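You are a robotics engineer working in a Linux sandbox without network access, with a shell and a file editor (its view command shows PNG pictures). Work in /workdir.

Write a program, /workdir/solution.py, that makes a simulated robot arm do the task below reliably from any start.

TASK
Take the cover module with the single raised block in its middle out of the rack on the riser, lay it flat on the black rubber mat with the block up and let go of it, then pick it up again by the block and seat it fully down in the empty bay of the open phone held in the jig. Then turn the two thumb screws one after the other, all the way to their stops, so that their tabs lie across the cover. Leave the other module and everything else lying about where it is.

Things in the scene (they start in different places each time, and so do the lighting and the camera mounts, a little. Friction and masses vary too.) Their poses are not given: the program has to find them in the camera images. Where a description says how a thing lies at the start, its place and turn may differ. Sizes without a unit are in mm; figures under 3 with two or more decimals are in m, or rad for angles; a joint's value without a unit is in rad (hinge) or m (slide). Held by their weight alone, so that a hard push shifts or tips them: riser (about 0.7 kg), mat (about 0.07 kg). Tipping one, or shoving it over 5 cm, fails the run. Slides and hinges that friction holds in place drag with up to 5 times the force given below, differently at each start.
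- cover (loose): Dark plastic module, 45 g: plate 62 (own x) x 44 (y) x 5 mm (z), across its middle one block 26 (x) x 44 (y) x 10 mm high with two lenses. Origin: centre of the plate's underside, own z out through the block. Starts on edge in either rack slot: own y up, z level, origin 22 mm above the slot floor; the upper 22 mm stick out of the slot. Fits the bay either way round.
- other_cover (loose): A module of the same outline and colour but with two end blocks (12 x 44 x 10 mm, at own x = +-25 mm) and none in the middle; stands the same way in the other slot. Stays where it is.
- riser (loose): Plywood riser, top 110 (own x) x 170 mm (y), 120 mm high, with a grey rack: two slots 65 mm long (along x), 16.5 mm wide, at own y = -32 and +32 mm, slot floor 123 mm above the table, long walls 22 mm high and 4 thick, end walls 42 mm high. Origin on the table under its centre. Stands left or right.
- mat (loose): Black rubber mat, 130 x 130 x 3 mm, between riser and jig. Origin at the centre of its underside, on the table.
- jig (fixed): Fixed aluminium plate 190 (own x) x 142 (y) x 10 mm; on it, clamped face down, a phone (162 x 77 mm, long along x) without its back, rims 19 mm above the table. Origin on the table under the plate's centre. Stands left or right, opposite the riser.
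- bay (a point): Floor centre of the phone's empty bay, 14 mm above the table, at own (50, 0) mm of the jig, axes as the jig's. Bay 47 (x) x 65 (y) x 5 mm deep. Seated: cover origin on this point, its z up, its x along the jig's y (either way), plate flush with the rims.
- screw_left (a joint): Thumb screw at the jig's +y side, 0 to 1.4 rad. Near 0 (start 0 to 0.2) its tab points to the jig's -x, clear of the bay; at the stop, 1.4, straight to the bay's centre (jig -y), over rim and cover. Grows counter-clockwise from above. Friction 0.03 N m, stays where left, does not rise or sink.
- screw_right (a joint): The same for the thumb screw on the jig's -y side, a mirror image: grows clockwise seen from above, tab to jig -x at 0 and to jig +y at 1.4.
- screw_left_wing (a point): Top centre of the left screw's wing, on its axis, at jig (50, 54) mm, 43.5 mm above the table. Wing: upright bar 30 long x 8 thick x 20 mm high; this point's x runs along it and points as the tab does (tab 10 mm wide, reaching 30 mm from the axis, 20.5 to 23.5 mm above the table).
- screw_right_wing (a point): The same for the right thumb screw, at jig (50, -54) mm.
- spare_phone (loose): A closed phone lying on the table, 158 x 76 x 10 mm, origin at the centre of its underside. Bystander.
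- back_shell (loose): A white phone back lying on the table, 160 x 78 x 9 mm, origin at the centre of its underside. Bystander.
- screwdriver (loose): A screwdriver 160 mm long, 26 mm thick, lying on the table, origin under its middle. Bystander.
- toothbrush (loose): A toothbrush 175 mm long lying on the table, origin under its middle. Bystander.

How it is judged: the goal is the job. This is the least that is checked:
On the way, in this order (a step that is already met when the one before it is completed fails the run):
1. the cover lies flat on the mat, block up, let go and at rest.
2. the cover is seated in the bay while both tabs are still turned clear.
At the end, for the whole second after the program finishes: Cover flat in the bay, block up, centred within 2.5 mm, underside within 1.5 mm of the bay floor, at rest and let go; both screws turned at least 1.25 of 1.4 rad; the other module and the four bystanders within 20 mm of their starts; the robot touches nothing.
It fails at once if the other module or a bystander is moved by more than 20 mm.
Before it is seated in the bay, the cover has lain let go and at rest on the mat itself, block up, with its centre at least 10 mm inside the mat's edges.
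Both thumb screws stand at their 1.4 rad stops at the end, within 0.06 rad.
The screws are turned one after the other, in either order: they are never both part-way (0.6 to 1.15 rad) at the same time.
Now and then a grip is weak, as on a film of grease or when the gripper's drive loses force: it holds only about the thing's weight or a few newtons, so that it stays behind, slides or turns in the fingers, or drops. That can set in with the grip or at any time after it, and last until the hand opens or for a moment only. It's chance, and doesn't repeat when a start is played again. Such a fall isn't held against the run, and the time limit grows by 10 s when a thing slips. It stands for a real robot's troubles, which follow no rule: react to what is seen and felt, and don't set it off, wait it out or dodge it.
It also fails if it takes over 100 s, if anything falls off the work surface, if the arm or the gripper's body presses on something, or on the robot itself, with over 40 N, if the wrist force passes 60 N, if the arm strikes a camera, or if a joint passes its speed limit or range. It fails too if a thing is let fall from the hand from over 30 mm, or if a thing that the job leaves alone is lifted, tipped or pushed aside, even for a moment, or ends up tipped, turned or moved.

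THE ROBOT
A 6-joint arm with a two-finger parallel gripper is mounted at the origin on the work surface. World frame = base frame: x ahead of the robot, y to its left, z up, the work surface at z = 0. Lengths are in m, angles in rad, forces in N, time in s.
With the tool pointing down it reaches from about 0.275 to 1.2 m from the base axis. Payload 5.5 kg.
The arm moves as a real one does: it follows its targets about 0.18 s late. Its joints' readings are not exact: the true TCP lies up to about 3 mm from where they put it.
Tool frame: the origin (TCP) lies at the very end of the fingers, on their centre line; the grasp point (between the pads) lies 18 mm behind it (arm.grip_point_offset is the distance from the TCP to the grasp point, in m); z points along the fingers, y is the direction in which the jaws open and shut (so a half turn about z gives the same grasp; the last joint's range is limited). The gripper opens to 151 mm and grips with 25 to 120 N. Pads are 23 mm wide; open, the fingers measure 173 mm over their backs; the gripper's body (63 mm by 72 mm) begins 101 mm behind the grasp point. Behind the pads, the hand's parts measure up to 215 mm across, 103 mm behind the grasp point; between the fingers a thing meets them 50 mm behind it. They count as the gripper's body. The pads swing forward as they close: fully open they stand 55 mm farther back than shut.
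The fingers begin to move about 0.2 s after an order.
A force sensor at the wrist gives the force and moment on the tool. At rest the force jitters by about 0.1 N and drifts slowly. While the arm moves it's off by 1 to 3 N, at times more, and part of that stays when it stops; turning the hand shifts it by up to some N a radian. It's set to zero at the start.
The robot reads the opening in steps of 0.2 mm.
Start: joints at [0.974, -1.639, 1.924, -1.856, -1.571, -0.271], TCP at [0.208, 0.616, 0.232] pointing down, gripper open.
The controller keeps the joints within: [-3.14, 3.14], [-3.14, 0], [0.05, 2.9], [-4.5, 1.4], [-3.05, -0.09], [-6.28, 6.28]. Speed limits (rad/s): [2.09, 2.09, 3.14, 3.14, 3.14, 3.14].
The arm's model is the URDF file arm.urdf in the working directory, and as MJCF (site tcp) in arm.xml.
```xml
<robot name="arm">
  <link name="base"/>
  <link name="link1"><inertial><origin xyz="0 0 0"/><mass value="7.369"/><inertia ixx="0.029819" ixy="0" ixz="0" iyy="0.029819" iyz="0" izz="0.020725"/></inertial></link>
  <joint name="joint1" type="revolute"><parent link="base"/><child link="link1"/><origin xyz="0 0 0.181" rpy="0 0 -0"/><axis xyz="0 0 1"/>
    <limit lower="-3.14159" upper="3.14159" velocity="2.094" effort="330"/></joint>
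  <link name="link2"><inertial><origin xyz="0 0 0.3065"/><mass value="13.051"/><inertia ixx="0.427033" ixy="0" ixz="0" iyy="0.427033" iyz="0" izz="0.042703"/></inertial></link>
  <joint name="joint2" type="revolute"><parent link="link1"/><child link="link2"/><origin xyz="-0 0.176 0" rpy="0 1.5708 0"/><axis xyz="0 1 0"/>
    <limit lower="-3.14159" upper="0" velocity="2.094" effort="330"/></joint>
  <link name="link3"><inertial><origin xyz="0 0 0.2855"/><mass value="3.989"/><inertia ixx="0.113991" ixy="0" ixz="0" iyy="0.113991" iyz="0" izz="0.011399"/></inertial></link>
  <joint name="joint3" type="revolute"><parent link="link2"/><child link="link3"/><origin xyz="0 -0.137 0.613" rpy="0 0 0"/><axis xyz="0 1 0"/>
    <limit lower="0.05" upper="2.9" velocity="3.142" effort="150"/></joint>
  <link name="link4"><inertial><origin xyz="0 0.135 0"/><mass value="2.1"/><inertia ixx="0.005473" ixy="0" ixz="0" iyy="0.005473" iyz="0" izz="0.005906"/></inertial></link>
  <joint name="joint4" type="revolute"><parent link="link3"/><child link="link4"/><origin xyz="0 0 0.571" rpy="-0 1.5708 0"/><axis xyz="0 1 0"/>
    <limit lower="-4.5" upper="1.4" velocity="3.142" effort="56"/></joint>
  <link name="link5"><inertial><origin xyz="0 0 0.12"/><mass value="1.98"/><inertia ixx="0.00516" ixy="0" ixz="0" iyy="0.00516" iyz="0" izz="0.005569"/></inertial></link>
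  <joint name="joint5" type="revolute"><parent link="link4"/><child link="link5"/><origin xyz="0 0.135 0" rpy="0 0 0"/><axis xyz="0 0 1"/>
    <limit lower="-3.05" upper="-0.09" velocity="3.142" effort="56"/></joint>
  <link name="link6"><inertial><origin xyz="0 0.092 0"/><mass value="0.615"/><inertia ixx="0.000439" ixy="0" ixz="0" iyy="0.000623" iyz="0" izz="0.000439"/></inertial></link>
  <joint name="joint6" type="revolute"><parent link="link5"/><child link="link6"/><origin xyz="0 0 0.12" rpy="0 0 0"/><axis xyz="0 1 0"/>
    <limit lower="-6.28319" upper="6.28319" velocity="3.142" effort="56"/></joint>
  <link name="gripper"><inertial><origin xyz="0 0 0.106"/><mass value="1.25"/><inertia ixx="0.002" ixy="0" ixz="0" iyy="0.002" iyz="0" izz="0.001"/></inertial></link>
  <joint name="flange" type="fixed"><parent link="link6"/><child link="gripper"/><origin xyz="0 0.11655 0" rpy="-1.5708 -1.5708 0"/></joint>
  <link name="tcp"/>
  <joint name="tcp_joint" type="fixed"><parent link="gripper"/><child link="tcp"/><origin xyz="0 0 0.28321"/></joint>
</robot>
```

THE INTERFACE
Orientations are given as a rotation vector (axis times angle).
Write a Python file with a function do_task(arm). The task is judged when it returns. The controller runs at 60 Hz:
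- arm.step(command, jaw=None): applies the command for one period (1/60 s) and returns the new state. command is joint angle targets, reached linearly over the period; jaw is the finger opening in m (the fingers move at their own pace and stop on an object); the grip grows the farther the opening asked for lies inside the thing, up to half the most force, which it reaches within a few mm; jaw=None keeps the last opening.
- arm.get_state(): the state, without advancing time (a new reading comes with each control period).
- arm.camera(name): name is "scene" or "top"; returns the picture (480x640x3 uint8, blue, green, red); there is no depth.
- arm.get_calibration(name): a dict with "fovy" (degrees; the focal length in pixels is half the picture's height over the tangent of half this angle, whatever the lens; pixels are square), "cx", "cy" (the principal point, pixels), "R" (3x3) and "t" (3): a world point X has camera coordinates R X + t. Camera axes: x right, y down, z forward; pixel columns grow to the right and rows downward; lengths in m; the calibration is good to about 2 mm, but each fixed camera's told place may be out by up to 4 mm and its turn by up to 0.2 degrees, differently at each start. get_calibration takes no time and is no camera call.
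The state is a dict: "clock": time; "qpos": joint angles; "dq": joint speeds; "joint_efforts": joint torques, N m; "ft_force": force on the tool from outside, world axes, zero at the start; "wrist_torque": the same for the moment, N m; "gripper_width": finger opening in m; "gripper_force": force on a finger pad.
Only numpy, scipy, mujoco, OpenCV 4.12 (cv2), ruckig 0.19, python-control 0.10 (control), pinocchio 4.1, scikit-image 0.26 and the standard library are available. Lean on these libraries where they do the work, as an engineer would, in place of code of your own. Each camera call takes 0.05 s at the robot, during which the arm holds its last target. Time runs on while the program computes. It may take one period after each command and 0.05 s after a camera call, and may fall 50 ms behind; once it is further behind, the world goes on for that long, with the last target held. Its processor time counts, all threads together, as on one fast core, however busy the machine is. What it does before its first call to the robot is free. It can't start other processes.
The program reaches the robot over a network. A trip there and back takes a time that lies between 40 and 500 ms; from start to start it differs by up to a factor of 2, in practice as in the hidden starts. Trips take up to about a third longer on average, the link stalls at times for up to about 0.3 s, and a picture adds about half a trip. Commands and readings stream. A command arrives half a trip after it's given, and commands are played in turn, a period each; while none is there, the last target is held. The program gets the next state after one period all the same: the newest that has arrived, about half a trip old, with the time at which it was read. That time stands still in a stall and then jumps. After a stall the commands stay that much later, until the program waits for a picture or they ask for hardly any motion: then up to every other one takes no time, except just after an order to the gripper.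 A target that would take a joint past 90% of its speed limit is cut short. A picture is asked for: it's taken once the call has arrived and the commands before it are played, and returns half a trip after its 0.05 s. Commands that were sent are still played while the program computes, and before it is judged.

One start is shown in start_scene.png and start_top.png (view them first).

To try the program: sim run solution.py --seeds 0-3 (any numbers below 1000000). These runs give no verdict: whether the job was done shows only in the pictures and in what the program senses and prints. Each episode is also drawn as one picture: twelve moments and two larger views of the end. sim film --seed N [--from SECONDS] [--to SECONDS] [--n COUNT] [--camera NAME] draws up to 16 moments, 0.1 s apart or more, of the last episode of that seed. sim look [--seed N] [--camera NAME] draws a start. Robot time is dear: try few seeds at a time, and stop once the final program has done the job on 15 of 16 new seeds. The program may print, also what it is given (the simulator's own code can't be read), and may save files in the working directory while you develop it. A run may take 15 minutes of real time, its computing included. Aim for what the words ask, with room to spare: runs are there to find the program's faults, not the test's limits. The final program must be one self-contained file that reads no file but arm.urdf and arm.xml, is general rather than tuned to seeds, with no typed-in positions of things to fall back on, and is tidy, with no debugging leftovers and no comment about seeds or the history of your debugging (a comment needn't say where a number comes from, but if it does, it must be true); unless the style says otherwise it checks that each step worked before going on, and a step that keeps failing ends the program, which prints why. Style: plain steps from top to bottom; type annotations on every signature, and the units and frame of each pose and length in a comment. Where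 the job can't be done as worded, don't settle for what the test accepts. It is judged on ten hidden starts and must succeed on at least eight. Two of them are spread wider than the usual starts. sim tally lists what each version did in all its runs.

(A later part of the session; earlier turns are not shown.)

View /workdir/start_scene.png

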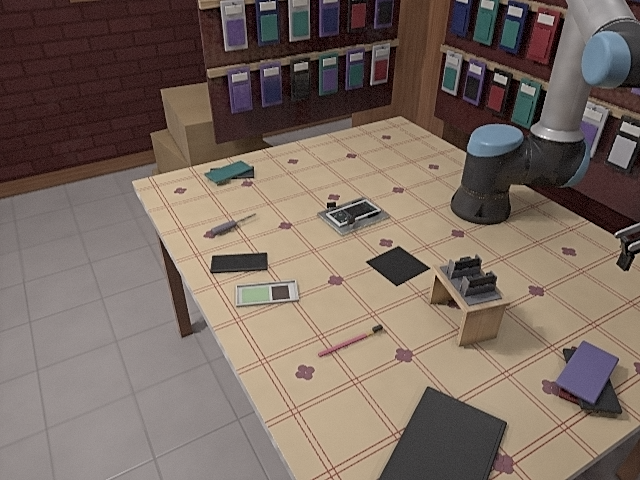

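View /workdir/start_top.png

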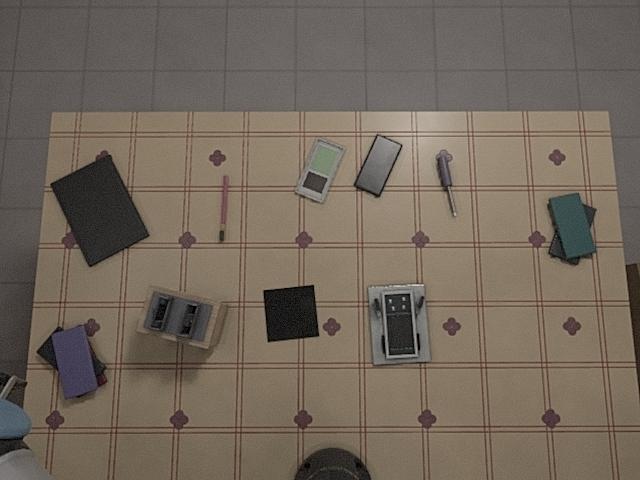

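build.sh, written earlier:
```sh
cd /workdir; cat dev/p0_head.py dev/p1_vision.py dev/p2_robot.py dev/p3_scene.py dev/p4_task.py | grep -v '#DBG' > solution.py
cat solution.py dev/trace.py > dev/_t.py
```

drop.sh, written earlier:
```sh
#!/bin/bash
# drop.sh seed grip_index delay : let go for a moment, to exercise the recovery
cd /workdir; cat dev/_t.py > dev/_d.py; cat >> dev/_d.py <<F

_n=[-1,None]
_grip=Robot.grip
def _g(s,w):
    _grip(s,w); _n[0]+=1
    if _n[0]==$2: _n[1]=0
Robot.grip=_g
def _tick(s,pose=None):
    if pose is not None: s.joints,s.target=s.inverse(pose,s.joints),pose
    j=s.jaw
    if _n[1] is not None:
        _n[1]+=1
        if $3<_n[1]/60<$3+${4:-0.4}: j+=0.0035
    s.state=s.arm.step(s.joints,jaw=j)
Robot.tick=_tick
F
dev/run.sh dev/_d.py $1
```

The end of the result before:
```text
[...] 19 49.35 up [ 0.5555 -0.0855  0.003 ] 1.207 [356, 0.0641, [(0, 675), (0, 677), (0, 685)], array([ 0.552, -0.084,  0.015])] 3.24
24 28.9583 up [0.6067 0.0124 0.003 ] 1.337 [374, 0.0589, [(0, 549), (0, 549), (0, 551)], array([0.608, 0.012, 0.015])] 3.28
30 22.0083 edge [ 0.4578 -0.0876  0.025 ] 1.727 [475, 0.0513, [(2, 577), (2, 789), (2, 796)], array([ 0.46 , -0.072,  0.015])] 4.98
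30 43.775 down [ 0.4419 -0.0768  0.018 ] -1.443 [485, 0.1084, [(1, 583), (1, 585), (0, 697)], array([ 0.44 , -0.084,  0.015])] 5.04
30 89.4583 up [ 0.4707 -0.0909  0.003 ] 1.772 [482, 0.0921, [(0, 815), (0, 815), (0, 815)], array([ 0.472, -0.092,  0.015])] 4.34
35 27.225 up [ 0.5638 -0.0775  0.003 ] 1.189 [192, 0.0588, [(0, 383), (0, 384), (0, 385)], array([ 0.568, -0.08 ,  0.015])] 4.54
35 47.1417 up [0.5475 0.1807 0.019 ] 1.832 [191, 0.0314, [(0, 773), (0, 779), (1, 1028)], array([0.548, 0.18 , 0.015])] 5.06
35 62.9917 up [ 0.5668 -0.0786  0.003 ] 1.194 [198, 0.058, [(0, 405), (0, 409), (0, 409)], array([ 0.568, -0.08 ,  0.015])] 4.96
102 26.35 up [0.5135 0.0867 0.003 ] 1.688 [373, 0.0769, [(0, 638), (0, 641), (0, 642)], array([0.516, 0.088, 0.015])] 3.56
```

```bash
cd /workdir && nproc; cat > dev/prof.py <<'E'
import sys; sys.path.insert(0,'dev')
from t3 import *
import cProfile,pstats
G=groups('30'); sc=survey(R(G[0][1]))
pr=cProfile.Profile(); t=time.process_time(); pr.enable(); locate_cover(sc,G[3][1]); pr.disable(); print(time.process_time()-t); pstats.Stats(pr).sort_stats('tottime').print_stats(7)
E
python dev/prof.py | head -20;  OMP_NUM_THREADS=1 OPENBLAS_NUM_THREADS=1 python dev/prof.py | head -20
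```

```text
4
3.881618304
         109982 function calls in 0.972 seconds

   Ordered by: internal time
   List reduced from 194 to 7 due to restriction <7>

   ncalls  tottime  percall  cumtime  percall filename:lineno(function)
      202    0.227    0.001    0.419    0.002 <string>:213(render)
       20    0.077    0.004    0.588    0.029 <string>:266(fit)
     1178    0.073    0.000    0.073    0.000 {method 'reshape' of 'numpy.ndarray' objects}
     1266    0.065    0.000    0.065    0.000 {GaussianBlur}
       40    0.061    0.002    0.310    0.008 <string>:247(slide)
     2351    0.051    0.000    0.051    0.000 <string>:141(project)
      202    0.044    0.000    0.052    0.000 <string>:146(rays)


0.9231056199999998
         110024 function calls in 0.923 seconds

   Ordered by: internal time
   List reduced from 194 to 7 due to restriction <7>

   ncalls  tottime  percall  cumtime  percall filename:lineno(function)
      202    0.210    0.001    0.388    0.002 <string>:213(render)
       40    0.078    0.002    0.280    0.007 <string>:247(slide)
       20    0.077    0.004    0.581    0.029 <string>:266(fit)
     1266    0.061    0.000    0.061    0.000 {GaussianBlur}
     2351    0.048    0.000    0.048    0.000 <string>:141(project)
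     1178    0.043    0.000    0.043    0.000 {method 'reshape' of 'numpy.ndarray' objects}
```

```bash
cd /workdir && sh dev/build.sh && bash dev/drop.sh 30 1 0.0 1.2
```

```bash
cd /workdir && cat > dev/t10.py <<'E'
import sys; sys.path.insert(0,'dev')
import t3; from t3 import *
rng=np.random.default_rng(0); cs=t3.changed_spot; bad=n=0
for s in sys.argv[1:]:
    G=groups(s); sc=survey(R(G[0][1]))
    for t,v in G[1:]:
        t3.changed_spot=cs; st,p=locate_cover(sc,v)
        if p[2,3]>.1: continue
        for k in range(2 if st is BLOCK_UP else 6):
            a=rng.uniform(0,7); t3.changed_spot=lambda *_: np.r_[p[:2,3]+.02*np.array([np.cos(a),np.sin(a)]),.015]
            st2,p2=locate_cover(sc,v); n+=1
            dy=yaw_of(p2)-yaw_of(p); per=2*np.pi if st is ON_EDGE else np.pi; dy=(dy+per/2)%per-per/2
            if st2 is not st or np.abs((p2-p)[:2,3]).max()>.002 or abs(dy)>.05: bad+=1; print(s,t,st2 is st,((p2-p)[:3,3]*1000).round(1),round(dy,2),DBG[-2])
print(bad,'of',n)
E
OMP_NUM_THREADS=1 OPENBLAS_NUM_THREADS=1 python dev/t10.py 1 2 3 4 5 6 7 8 9 10 12 13 14 15 16 17 19 24 30 35 102
```

```text
seed 30: ran (79.08 s, 1.59 s of it while the program computed)
  peaks (forces smoothed over 0.04 s; joint_speed as a share of its limit): {'wrist_N': 15.1, 'joint_speed': 0.7}
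  printed:
      0.0 survey ((-1, -1), [422.5, 176.6], [472.1, -93.0], [447.8, -329.4])
      6.2 take (0.015, [-0.2, 3.0, -0.0], 21)
     12.0 set_down [0.0, 0.0, 0.4]
     15.7 take (0.026, [-1.0, 5.5, 0.0], 15)
    Looking for the cover again: the cover has slipped out of the fingers.
     21.0 find_cover ('edge', [-14.2, 5.1, 25.0], 0.024)
     27.7 take (0.015, [4.3, 0.9, 0.0], 13)
     32.6 take (0.026, [0.4, -2.1, -0.0], 19)
     39.0 set_down [0.0, 0.0, -0.4]
     42.4 find_cover ('up', [-2.1, 1.9, 3.0], 0.018)
     49.0 take (0.044, [0.0, 0.0, 0.0], 16)
     55.6 take_by_block ([0.6, -2.8, -0.2], 13)
     66.5 seat ([-0.5, -1.2, 0.0], 'flush', [-0.2], 'offset', [4.7, 1.0, -0.2])
     71.6 turn_screw 1.73
     77.2 turn_screw 1.73
    Done: the cover is seated and both screws are at their stops.
seed 30 drawn, picture: /workdir/pics/film_82_30.png
1 run
```

```text
0 of 98
```

```bash
cd /workdir && sh dev/build.sh && awk 'length>120' solution.py; grep -n -i -E 'dbg|seed|debug' solution.py; sed -n '/^def locate_cover/,/^def find_cover/p' solution.py; md5sum solution.py; sim run solution.py --seeds 200-203
```

```text
def locate_cover(scene: Scene, views: list[View]) -> tuple[Array, Array]:
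    """The cover's stance, and its pose as the cameras see it, from fresh views."""
    views = [replace(first, picture=view.picture) for first, view in zip(scene.views, views)]
    windows = [window_round(view, scene.riser, riser_shape(*scene.layout)[2:], 2) for view in views]
    full, empty = ([fit([view], [window], scene.riser, riser_shape(*scene.layout, with_cover), 4)
                    for view, window in zip(views, windows)] for with_cover in (True, False))
    if sum(misfit for _, misfit in full) < sum(misfit for _, misfit in empty):  # still in its slot
        scene.riser = full[0][0]
        return ON_EDGE, scene.racked_cover()

    # Elsewhere: try every stance and heading where the picture has changed, and keep the best fit.
    views = [replace(view, backdrop=first.picture + np.median(view.picture - first.picture, axis=(0, 1)))
             for first, view in zip(scene.views, views)]
    spot = changed_spot(scene, views[0])
    base = shift(*spot[:2], support_height(scene, spot[None]))
    news = [np.clip(detail(view.picture - view.backdrop), -0.15, 0.15) for view in views]
    trials = []
    for stance, span in ((BLOCK_UP, np.pi), (BLOCK_DOWN, np.pi), (ON_EDGE, 2 * np.pi)):
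        found = [slide(views, news, base @ turn(Z, yaw) @ stance, COVER_SHAPE) for yaw in np.arange(0, span, 0.32)]
        trials += [(stance, *result) for result in sorted(found, key=lambda result: -result[1])[:4]]
    windows = [window_round(view, base, [Box("reach", (-48, 48), (-48, 48), (0, 44))], 1) for view in views]
    for keep, rounds in ((len(trials), 3), (3, 5)):
        trials = [(stance, *fit(views, windows, pose, COVER_SHAPE, rounds)) for stance, pose, _ in trials[:keep]]
        trials.sort(key=lambda trial: trial[2])
    stance, pose, _ = trials[0]
    pose, _ = fit(views[:1], windows[:1], pose, COVER_SHAPE, 4)  # like all other poses, as the top camera sees it
    footprint = 1.15 * COVER_SHAPE[0].corners() @ pose[:3, :3].T + pose[:3, 3]  # generous: it may lean on a rim
    return stance, above(pose, support_height(scene, np.vstack([footprint, spot])) - base[2, 3])


def find_cover(robot: Robot, scene: Scene) -> tuple[Array, Array]:
7bc305b8ff69c1546d1fd617133641b4  solution.py
seed 200: ran (62.16 s, 1.47 s of it while the program computed)
  peaks (forces smoothed over 0.04 s; joint_speed as a share of its limit): {'wrist_N': 13.58, 'joint_speed': 0.7}
  printed:
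    Done: the cover is seated and both screws are at their stops.
seed 201: ran (64.33 s, 1.53 s of it while the program computed)
  peaks (forces smoothed over 0.04 s; joint_speed as a share of its limit): {'wrist_N': 14.54, 'joint_speed': 0.7}
  printed:
    Done: the cover is seated and both screws are at their stops.
seed 202: ran (63.06 s, 1.34 s of it while the program computed)
  peaks (forces smoothed over 0.04 s; joint_speed as a share of its limit): {'wrist_N': 14.29, 'joint_speed': 0.7}
  printed:
    Done: the cover is seated and both screws are at their stops.
seed 203: ran (63.63 s, 1.68 s of it while the program computed)
  peaks (forces smoothed over 0.04 s; joint_speed as a share of its limit): {'wrist_N': 16.87, 'joint_speed': 0.7}
  printed:
    Done: the cover is seated and both screws are at their stops.
seed 200 drawn, picture: /workdir/pics/film_86_200.png
seed 201 drawn, picture: /workdir/pics/film_86_201.png
seed 202 drawn, picture: /workdir/pics/film_86_202.png
seed 203 drawn, picture: /workdir/pics/film_86_203.png
4 run
```

```bash
cd /workdir && sim run solution.py --seeds 204-207
```

View /workdir/pics/film_86_201.png

```text
seed 204: ran (62.93 s, 1.83 s of it while the program computed)
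  peaks (forces smoothed over 0.04 s; joint_speed as a share of its limit): {'wrist_N': 12.46, 'joint_speed': 0.7}
  printed:
    Done: the cover is seated and both screws are at their stops.
seed 205: ran (65.58 s, 1.21 s of it while the program computed)
  peaks (forces smoothed over 0.04 s; joint_speed as a share of its limit): {'wrist_N': 19.58, 'joint_speed': 0.7}
  printed:
    Done: the cover is seated and both screws are at their stops.
seed 206: ran (60.65 s, 1.44 s of it while the program computed)
  peaks (forces smoothed over 0.04 s; joint_speed as a share of its limit): {'wrist_N': 15.42, 'joint_speed': 0.7}
  printed:
    Done: the cover is seated and both screws are at their stops.
seed 207: ran (61.66 s, 1.57 s of it while the program computed)
  peaks (forces smoothed over 0.04 s; joint_speed as a share of its limit): {'wrist_N': 13.49, 'joint_speed': 0.7}
  printed:
    Done: the cover is seated and both screws are at their stops.
seed 204 drawn, picture: /workdir/pics/film_90_204.png
seed 205 drawn, picture: /workdir/pics/film_90_205.png
seed 206 drawn, picture: /workdir/pics/film_90_206.png
seed 207 drawn, picture: /workdir/pics/film_90_207.png
4 run
```

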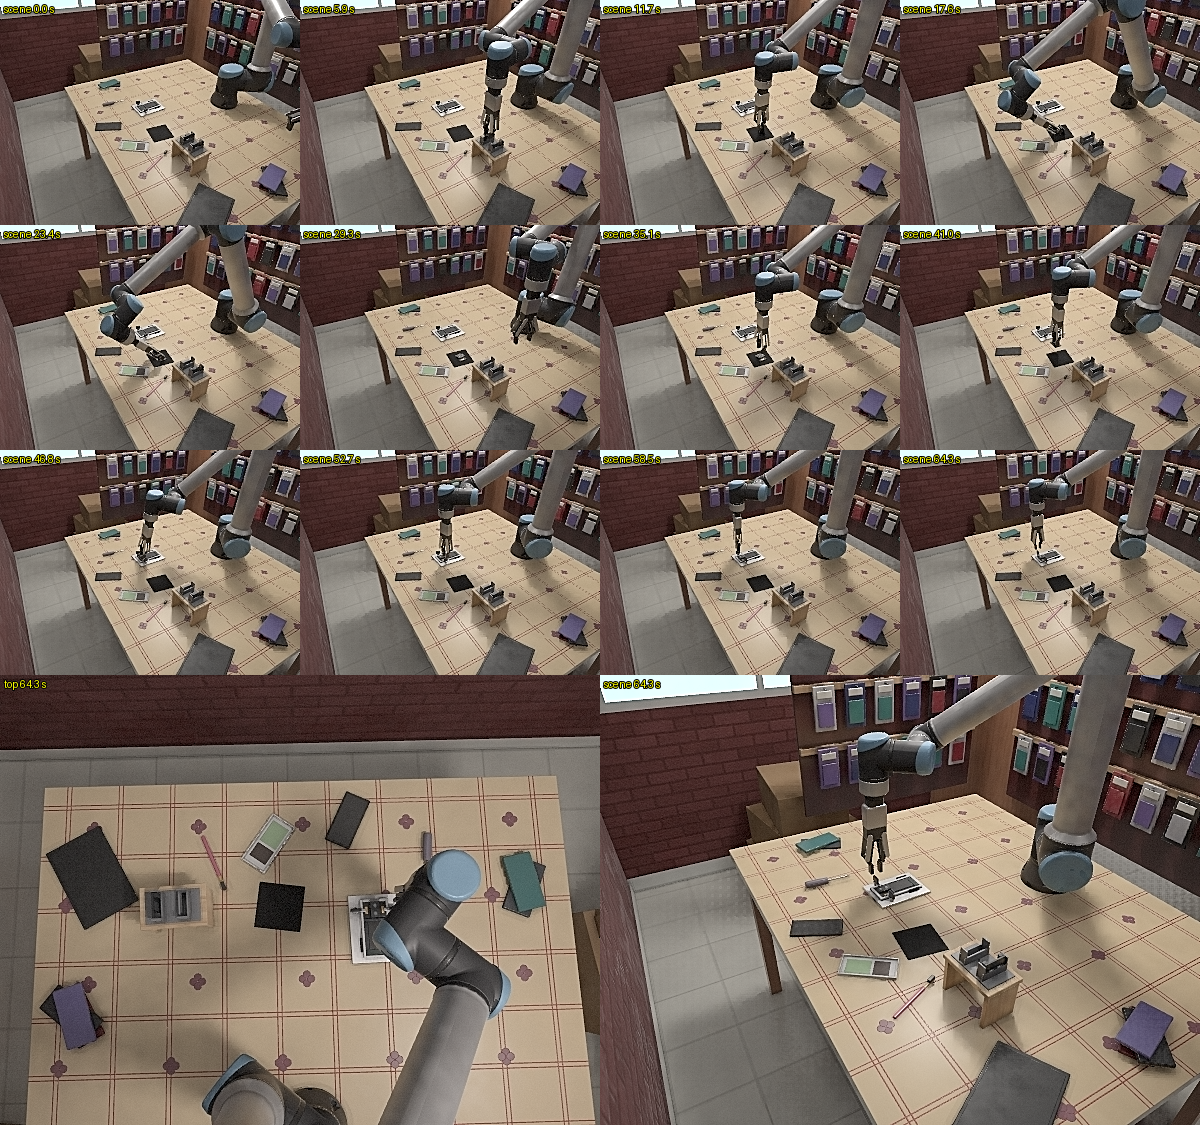

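```bash
cd /workdir && sim run solution.py --seeds 208-211
```

```text
seed 208: ran (63.1 s, 1.28 s of it while the program computed)
  peaks (forces smoothed over 0.04 s; joint_speed as a share of its limit): {'wrist_N': 17.39, 'joint_speed': 0.7}
  printed:
    Done: the cover is seated and both screws are at their stops.
seed 209: ran (67.18 s, 1.34 s of it while the program computed)
  peaks (forces smoothed over 0.04 s; joint_speed as a share of its limit): {'wrist_N': 19.69, 'joint_speed': 0.7}
  printed:
    Done: the cover is seated and both screws are at their stops.
seed 210: ran (63.86 s, 1.53 s of it while the program computed)
  peaks (forces smoothed over 0.04 s; joint_speed as a share of its limit): {'wrist_N': 12.89, 'joint_speed': 0.7}
  printed:
    Done: the cover is seated and both screws are at their stops.
seed 211: ran (63.28 s, 1.59 s of it while the program computed)
  peaks (forces smoothed over 0.04 s; joint_speed as a share of its limit): {'wrist_N': 15.2, 'joint_speed': 0.7}
  printed:
    Done: the cover is seated and both screws are at their stops.
seed 208 drawn, picture: /workdir/pics/film_94_208.png
seed 209 drawn, picture: /workdir/pics/film_94_209.png
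seed 210 drawn, picture: /workdir/pics/film_94_210.png
seed 211 drawn, picture: /workdir/pics/film_94_211.png
4 run
```

```bash
cd /workdir && sim run solution.py --seeds 212-215; sim tally | tail -7; md5sum solution.py
python - <<'E'
import cv2,glob,numpy as np
tiles=[]
for s in range(200,216):
    im=cv2.imread(sorted(glob.glob(f'pics/film_*_{s}.png'))[-1])
    t=cv2.resize(im[830:950,810:970],None,fx=3,fy=3,interpolation=cv2.INTER_CUBIC); cv2.putText(t,str(s),(5,25),0,.8,(0,0,255),2); tiles.append(t)
cv2.imwrite('dev/ends.png',np.vstack([np.hstack(tiles[i:i+4]) for i in range(0,16,4)]))
tiles=[]
for s in range(200,216):
    im=cv2.imread(sorted(glob.glob(f'pics/film_*_{s}.png'))[-1])
    t=cv2.resize(im[860:980,310:470],None,fx=3,fy=3,interpolation=cv2.INTER_CUBIC); cv2.putText(t,str(s),(5,25),0,.8,(0,0,255),2); tiles.append(t)
cv2.imwrite('dev/ends2.png',np.vstack([np.hstack(tiles[i:i+4]) for i in range(0,16,4)]))
E
```

```text
seed 212: ran (66.23 s, 2.04 s of it while the program computed)
  peaks (forces smoothed over 0.04 s; joint_speed as a share of its limit): {'wrist_N': 15.63, 'joint_speed': 0.7}
  printed:
    Done: the cover is seated and both screws are at their stops.
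seed 213: ran (63.62 s, 1.58 s of it while the program computed)
  peaks (forces smoothed over 0.04 s; joint_speed as a share of its limit): {'wrist_N': 15.94, 'joint_speed': 0.7}
  printed:
    Done: the cover is seated and both screws are at their stops.
seed 214: ran (62.49 s, 2.11 s of it while the program computed)
  peaks (forces smoothed over 0.04 s; joint_speed as a share of its limit): {'wrist_N': 13.3, 'joint_speed': 0.7}
  printed:
    Done: the cover is seated and both screws are at their stops.
seed 215: ran (64.48 s, 2.14 s of it while the program computed)
  peaks (forces smoothed over 0.04 s; joint_speed as a share of its limit): {'wrist_N': 18.81, 'joint_speed': 0.7}
  printed:
    Done: the cover is seated and both screws are at their stops.
seed 212 drawn, picture: /workdir/pics/film_98_212.png
seed 213 drawn, picture: /workdir/pics/film_98_213.png
seed 214 drawn, picture: /workdir/pics/film_98_214.png
seed 215 drawn, picture: /workdir/pics/film_98_215.png
4 run
version 21, dev/_run.py: 1 runs, on seeds 35; peak wrist force 16 N, highest fall 23 mm, largest shift of a thing to be left alone 1 mm
version 22, dev/_run.py: 1 runs, on seeds 19; peak wrist force 17 N, highest fall 16 mm, largest shift of a thing to be left alone 0 mm
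version 23, solution.py: 4 runs, on seeds 100-103; peak wrist force 18 N, highest fall 0 mm, largest shift of a thing to be left alone 1 mm
version 24, dev/_run.py: 1 runs, on seeds 102; peak wrist force 14 N, highest fall 0 mm, largest shift of a thing to be left alone 0 mm
version 25, dev/_run.py: 1 runs, on seeds 30; peak wrist force 26 N, highest fall 4 mm, largest shift of a thing to be left alone 0 mm
version 26, dev/_run.py: 1 runs, on seeds 30; peak wrist force 15 N, highest fall 1 mm, largest shift of a thing to be left alone 0 mm
version 27, solution.py as it stands: 16 runs, on seeds 200-215; peak wrist force 20 N, highest fall 0 mm, largest shift of a thing to be left alone 1 mm
7bc305b8ff69c1546d1fd617133641b4  solution.py
```

View /workdir/dev/ends.png

View /workdir/dev/ends2.png

```bash
cd /workdir && python - <<'E'
import ast
t=ast.parse(open('solution.py').read())
for n in ast.walk(t):
    if isinstance(n,ast.FunctionDef):
        if n.returns is None or any(a.annotation is None for a in n.args.args+([n.args.vararg] if n.args.vararg else []) if a.arg!='self'): print('unannotated',n.name)
names=[n.name for n in ast.walk(t) if isinstance(n,ast.FunctionDef)]
src=open('solution.py').read()
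print([n for n in names if src.count(n)<2]); print(len(src.splitlines()))
E
sim tally | head -3
```

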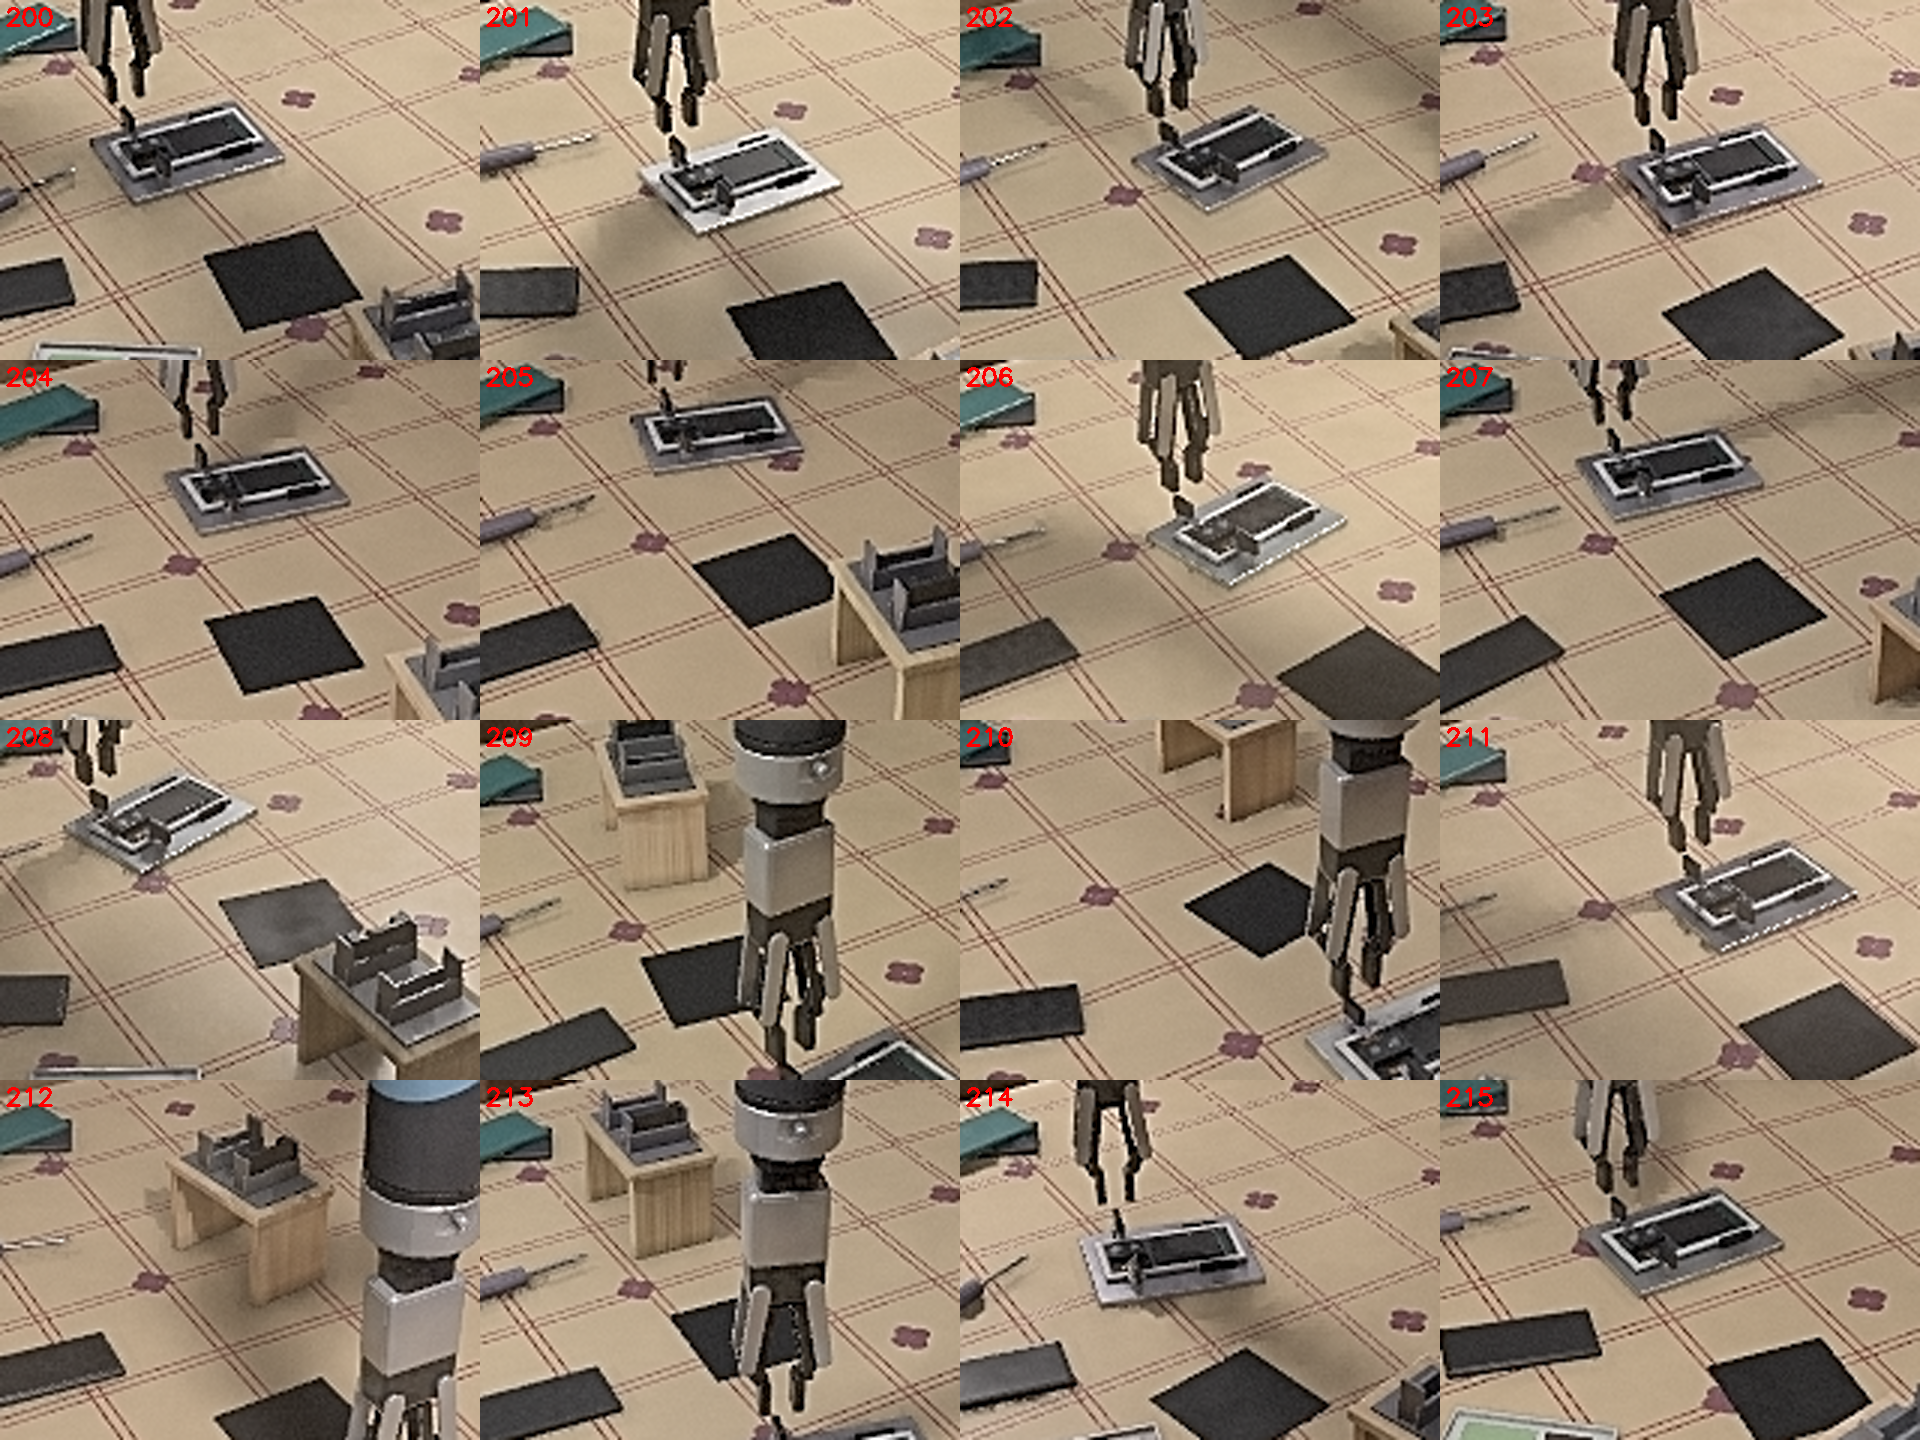

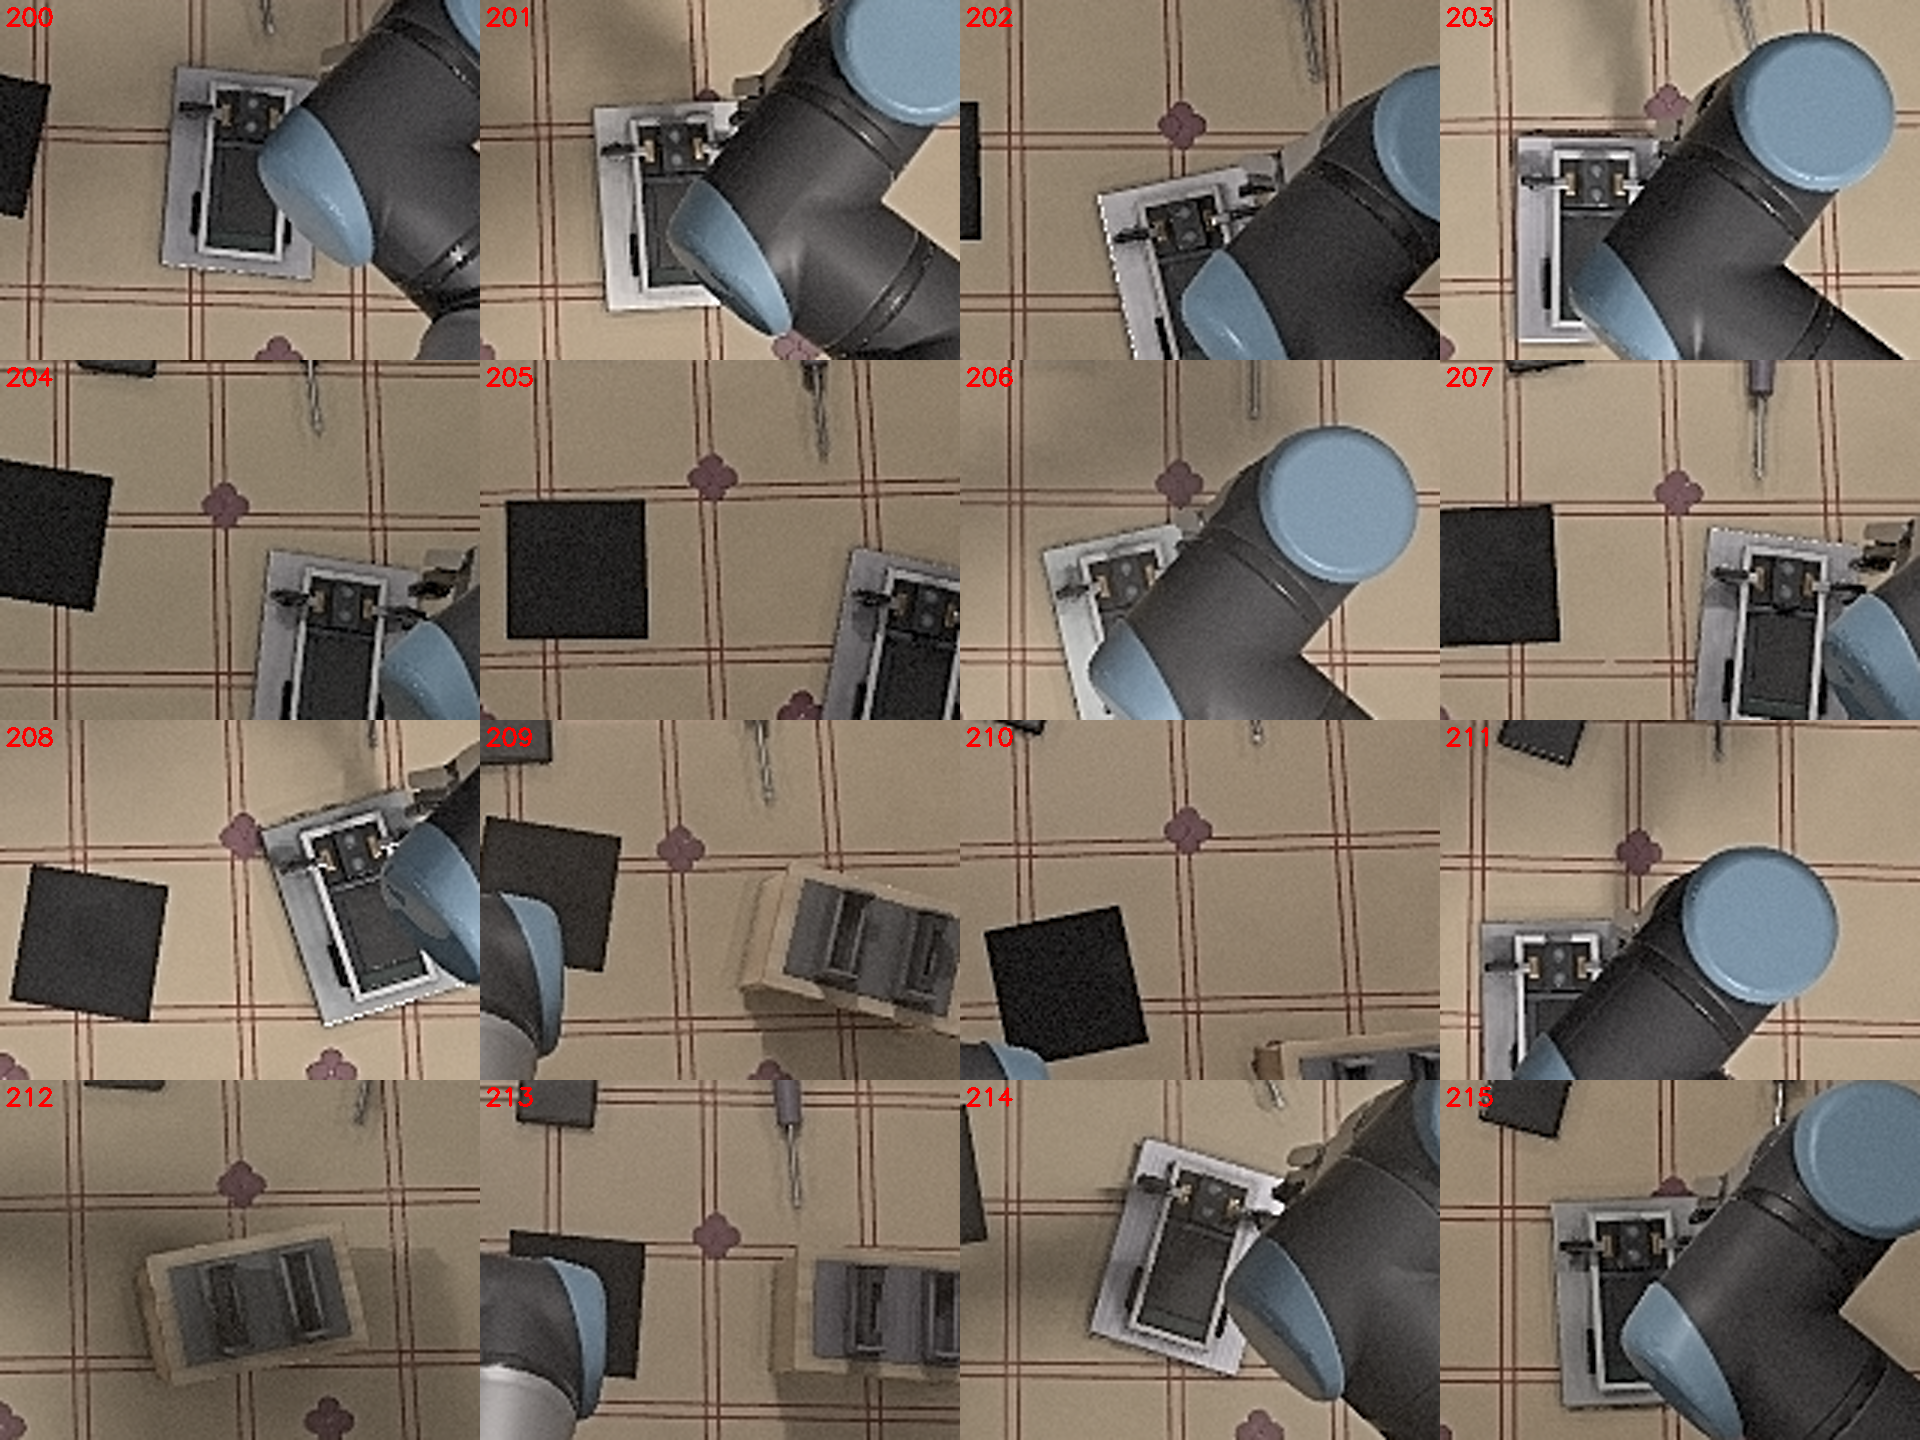

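```text
['__init__']
999
versions 1-15: 36 runs
version 16, dev/_run.py: 1 runs, on seeds 12; peak wrist force 21 N, highest fall 0 mm, largest shift of a thing to be left alone 0 mm
version 17, dev/_run.py: 4 runs, on seeds 14-17; peak wrist force 41 N, highest fall 0 mm, largest shift of a thing to be left alone 1 mm
```

```bash
cd /workdir && python - <<'E'
import cv2,glob,numpy as np
tiles=[]
for s in (209,210,212,213):
    im=cv2.imread(sorted(glob.glob(f'pics/film_*_{s}.png'))[-1])
    t=cv2.resize(im[905:1035,895:1075],None,fx=4.5,fy=4.5,interpolation=cv2.INTER_CUBIC); cv2.putText(t,str(s),(5,25),0,.8,(0,0,255),2); tiles.append(t)
cv2.imwrite('dev/ends.png',np.vstack([np.hstack(tiles[i:i+2]) for i in (0,2)]))
E
```

View /workdir/dev/ends.png

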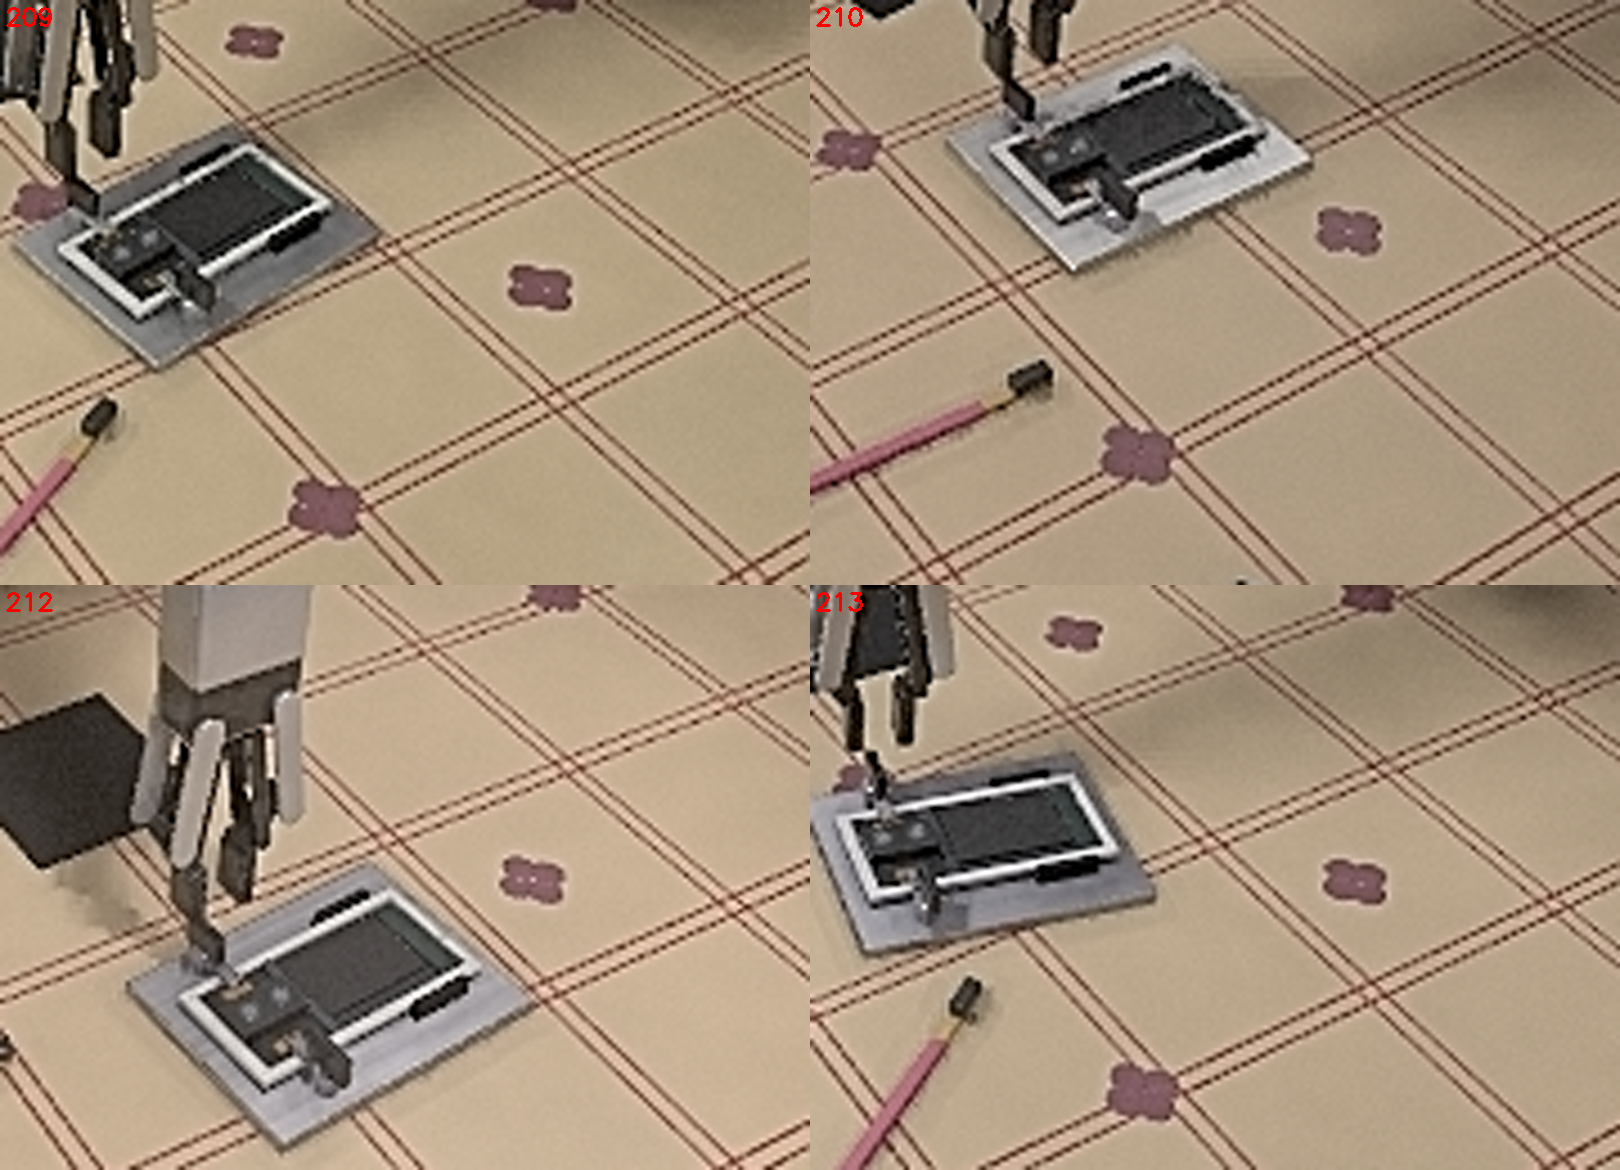

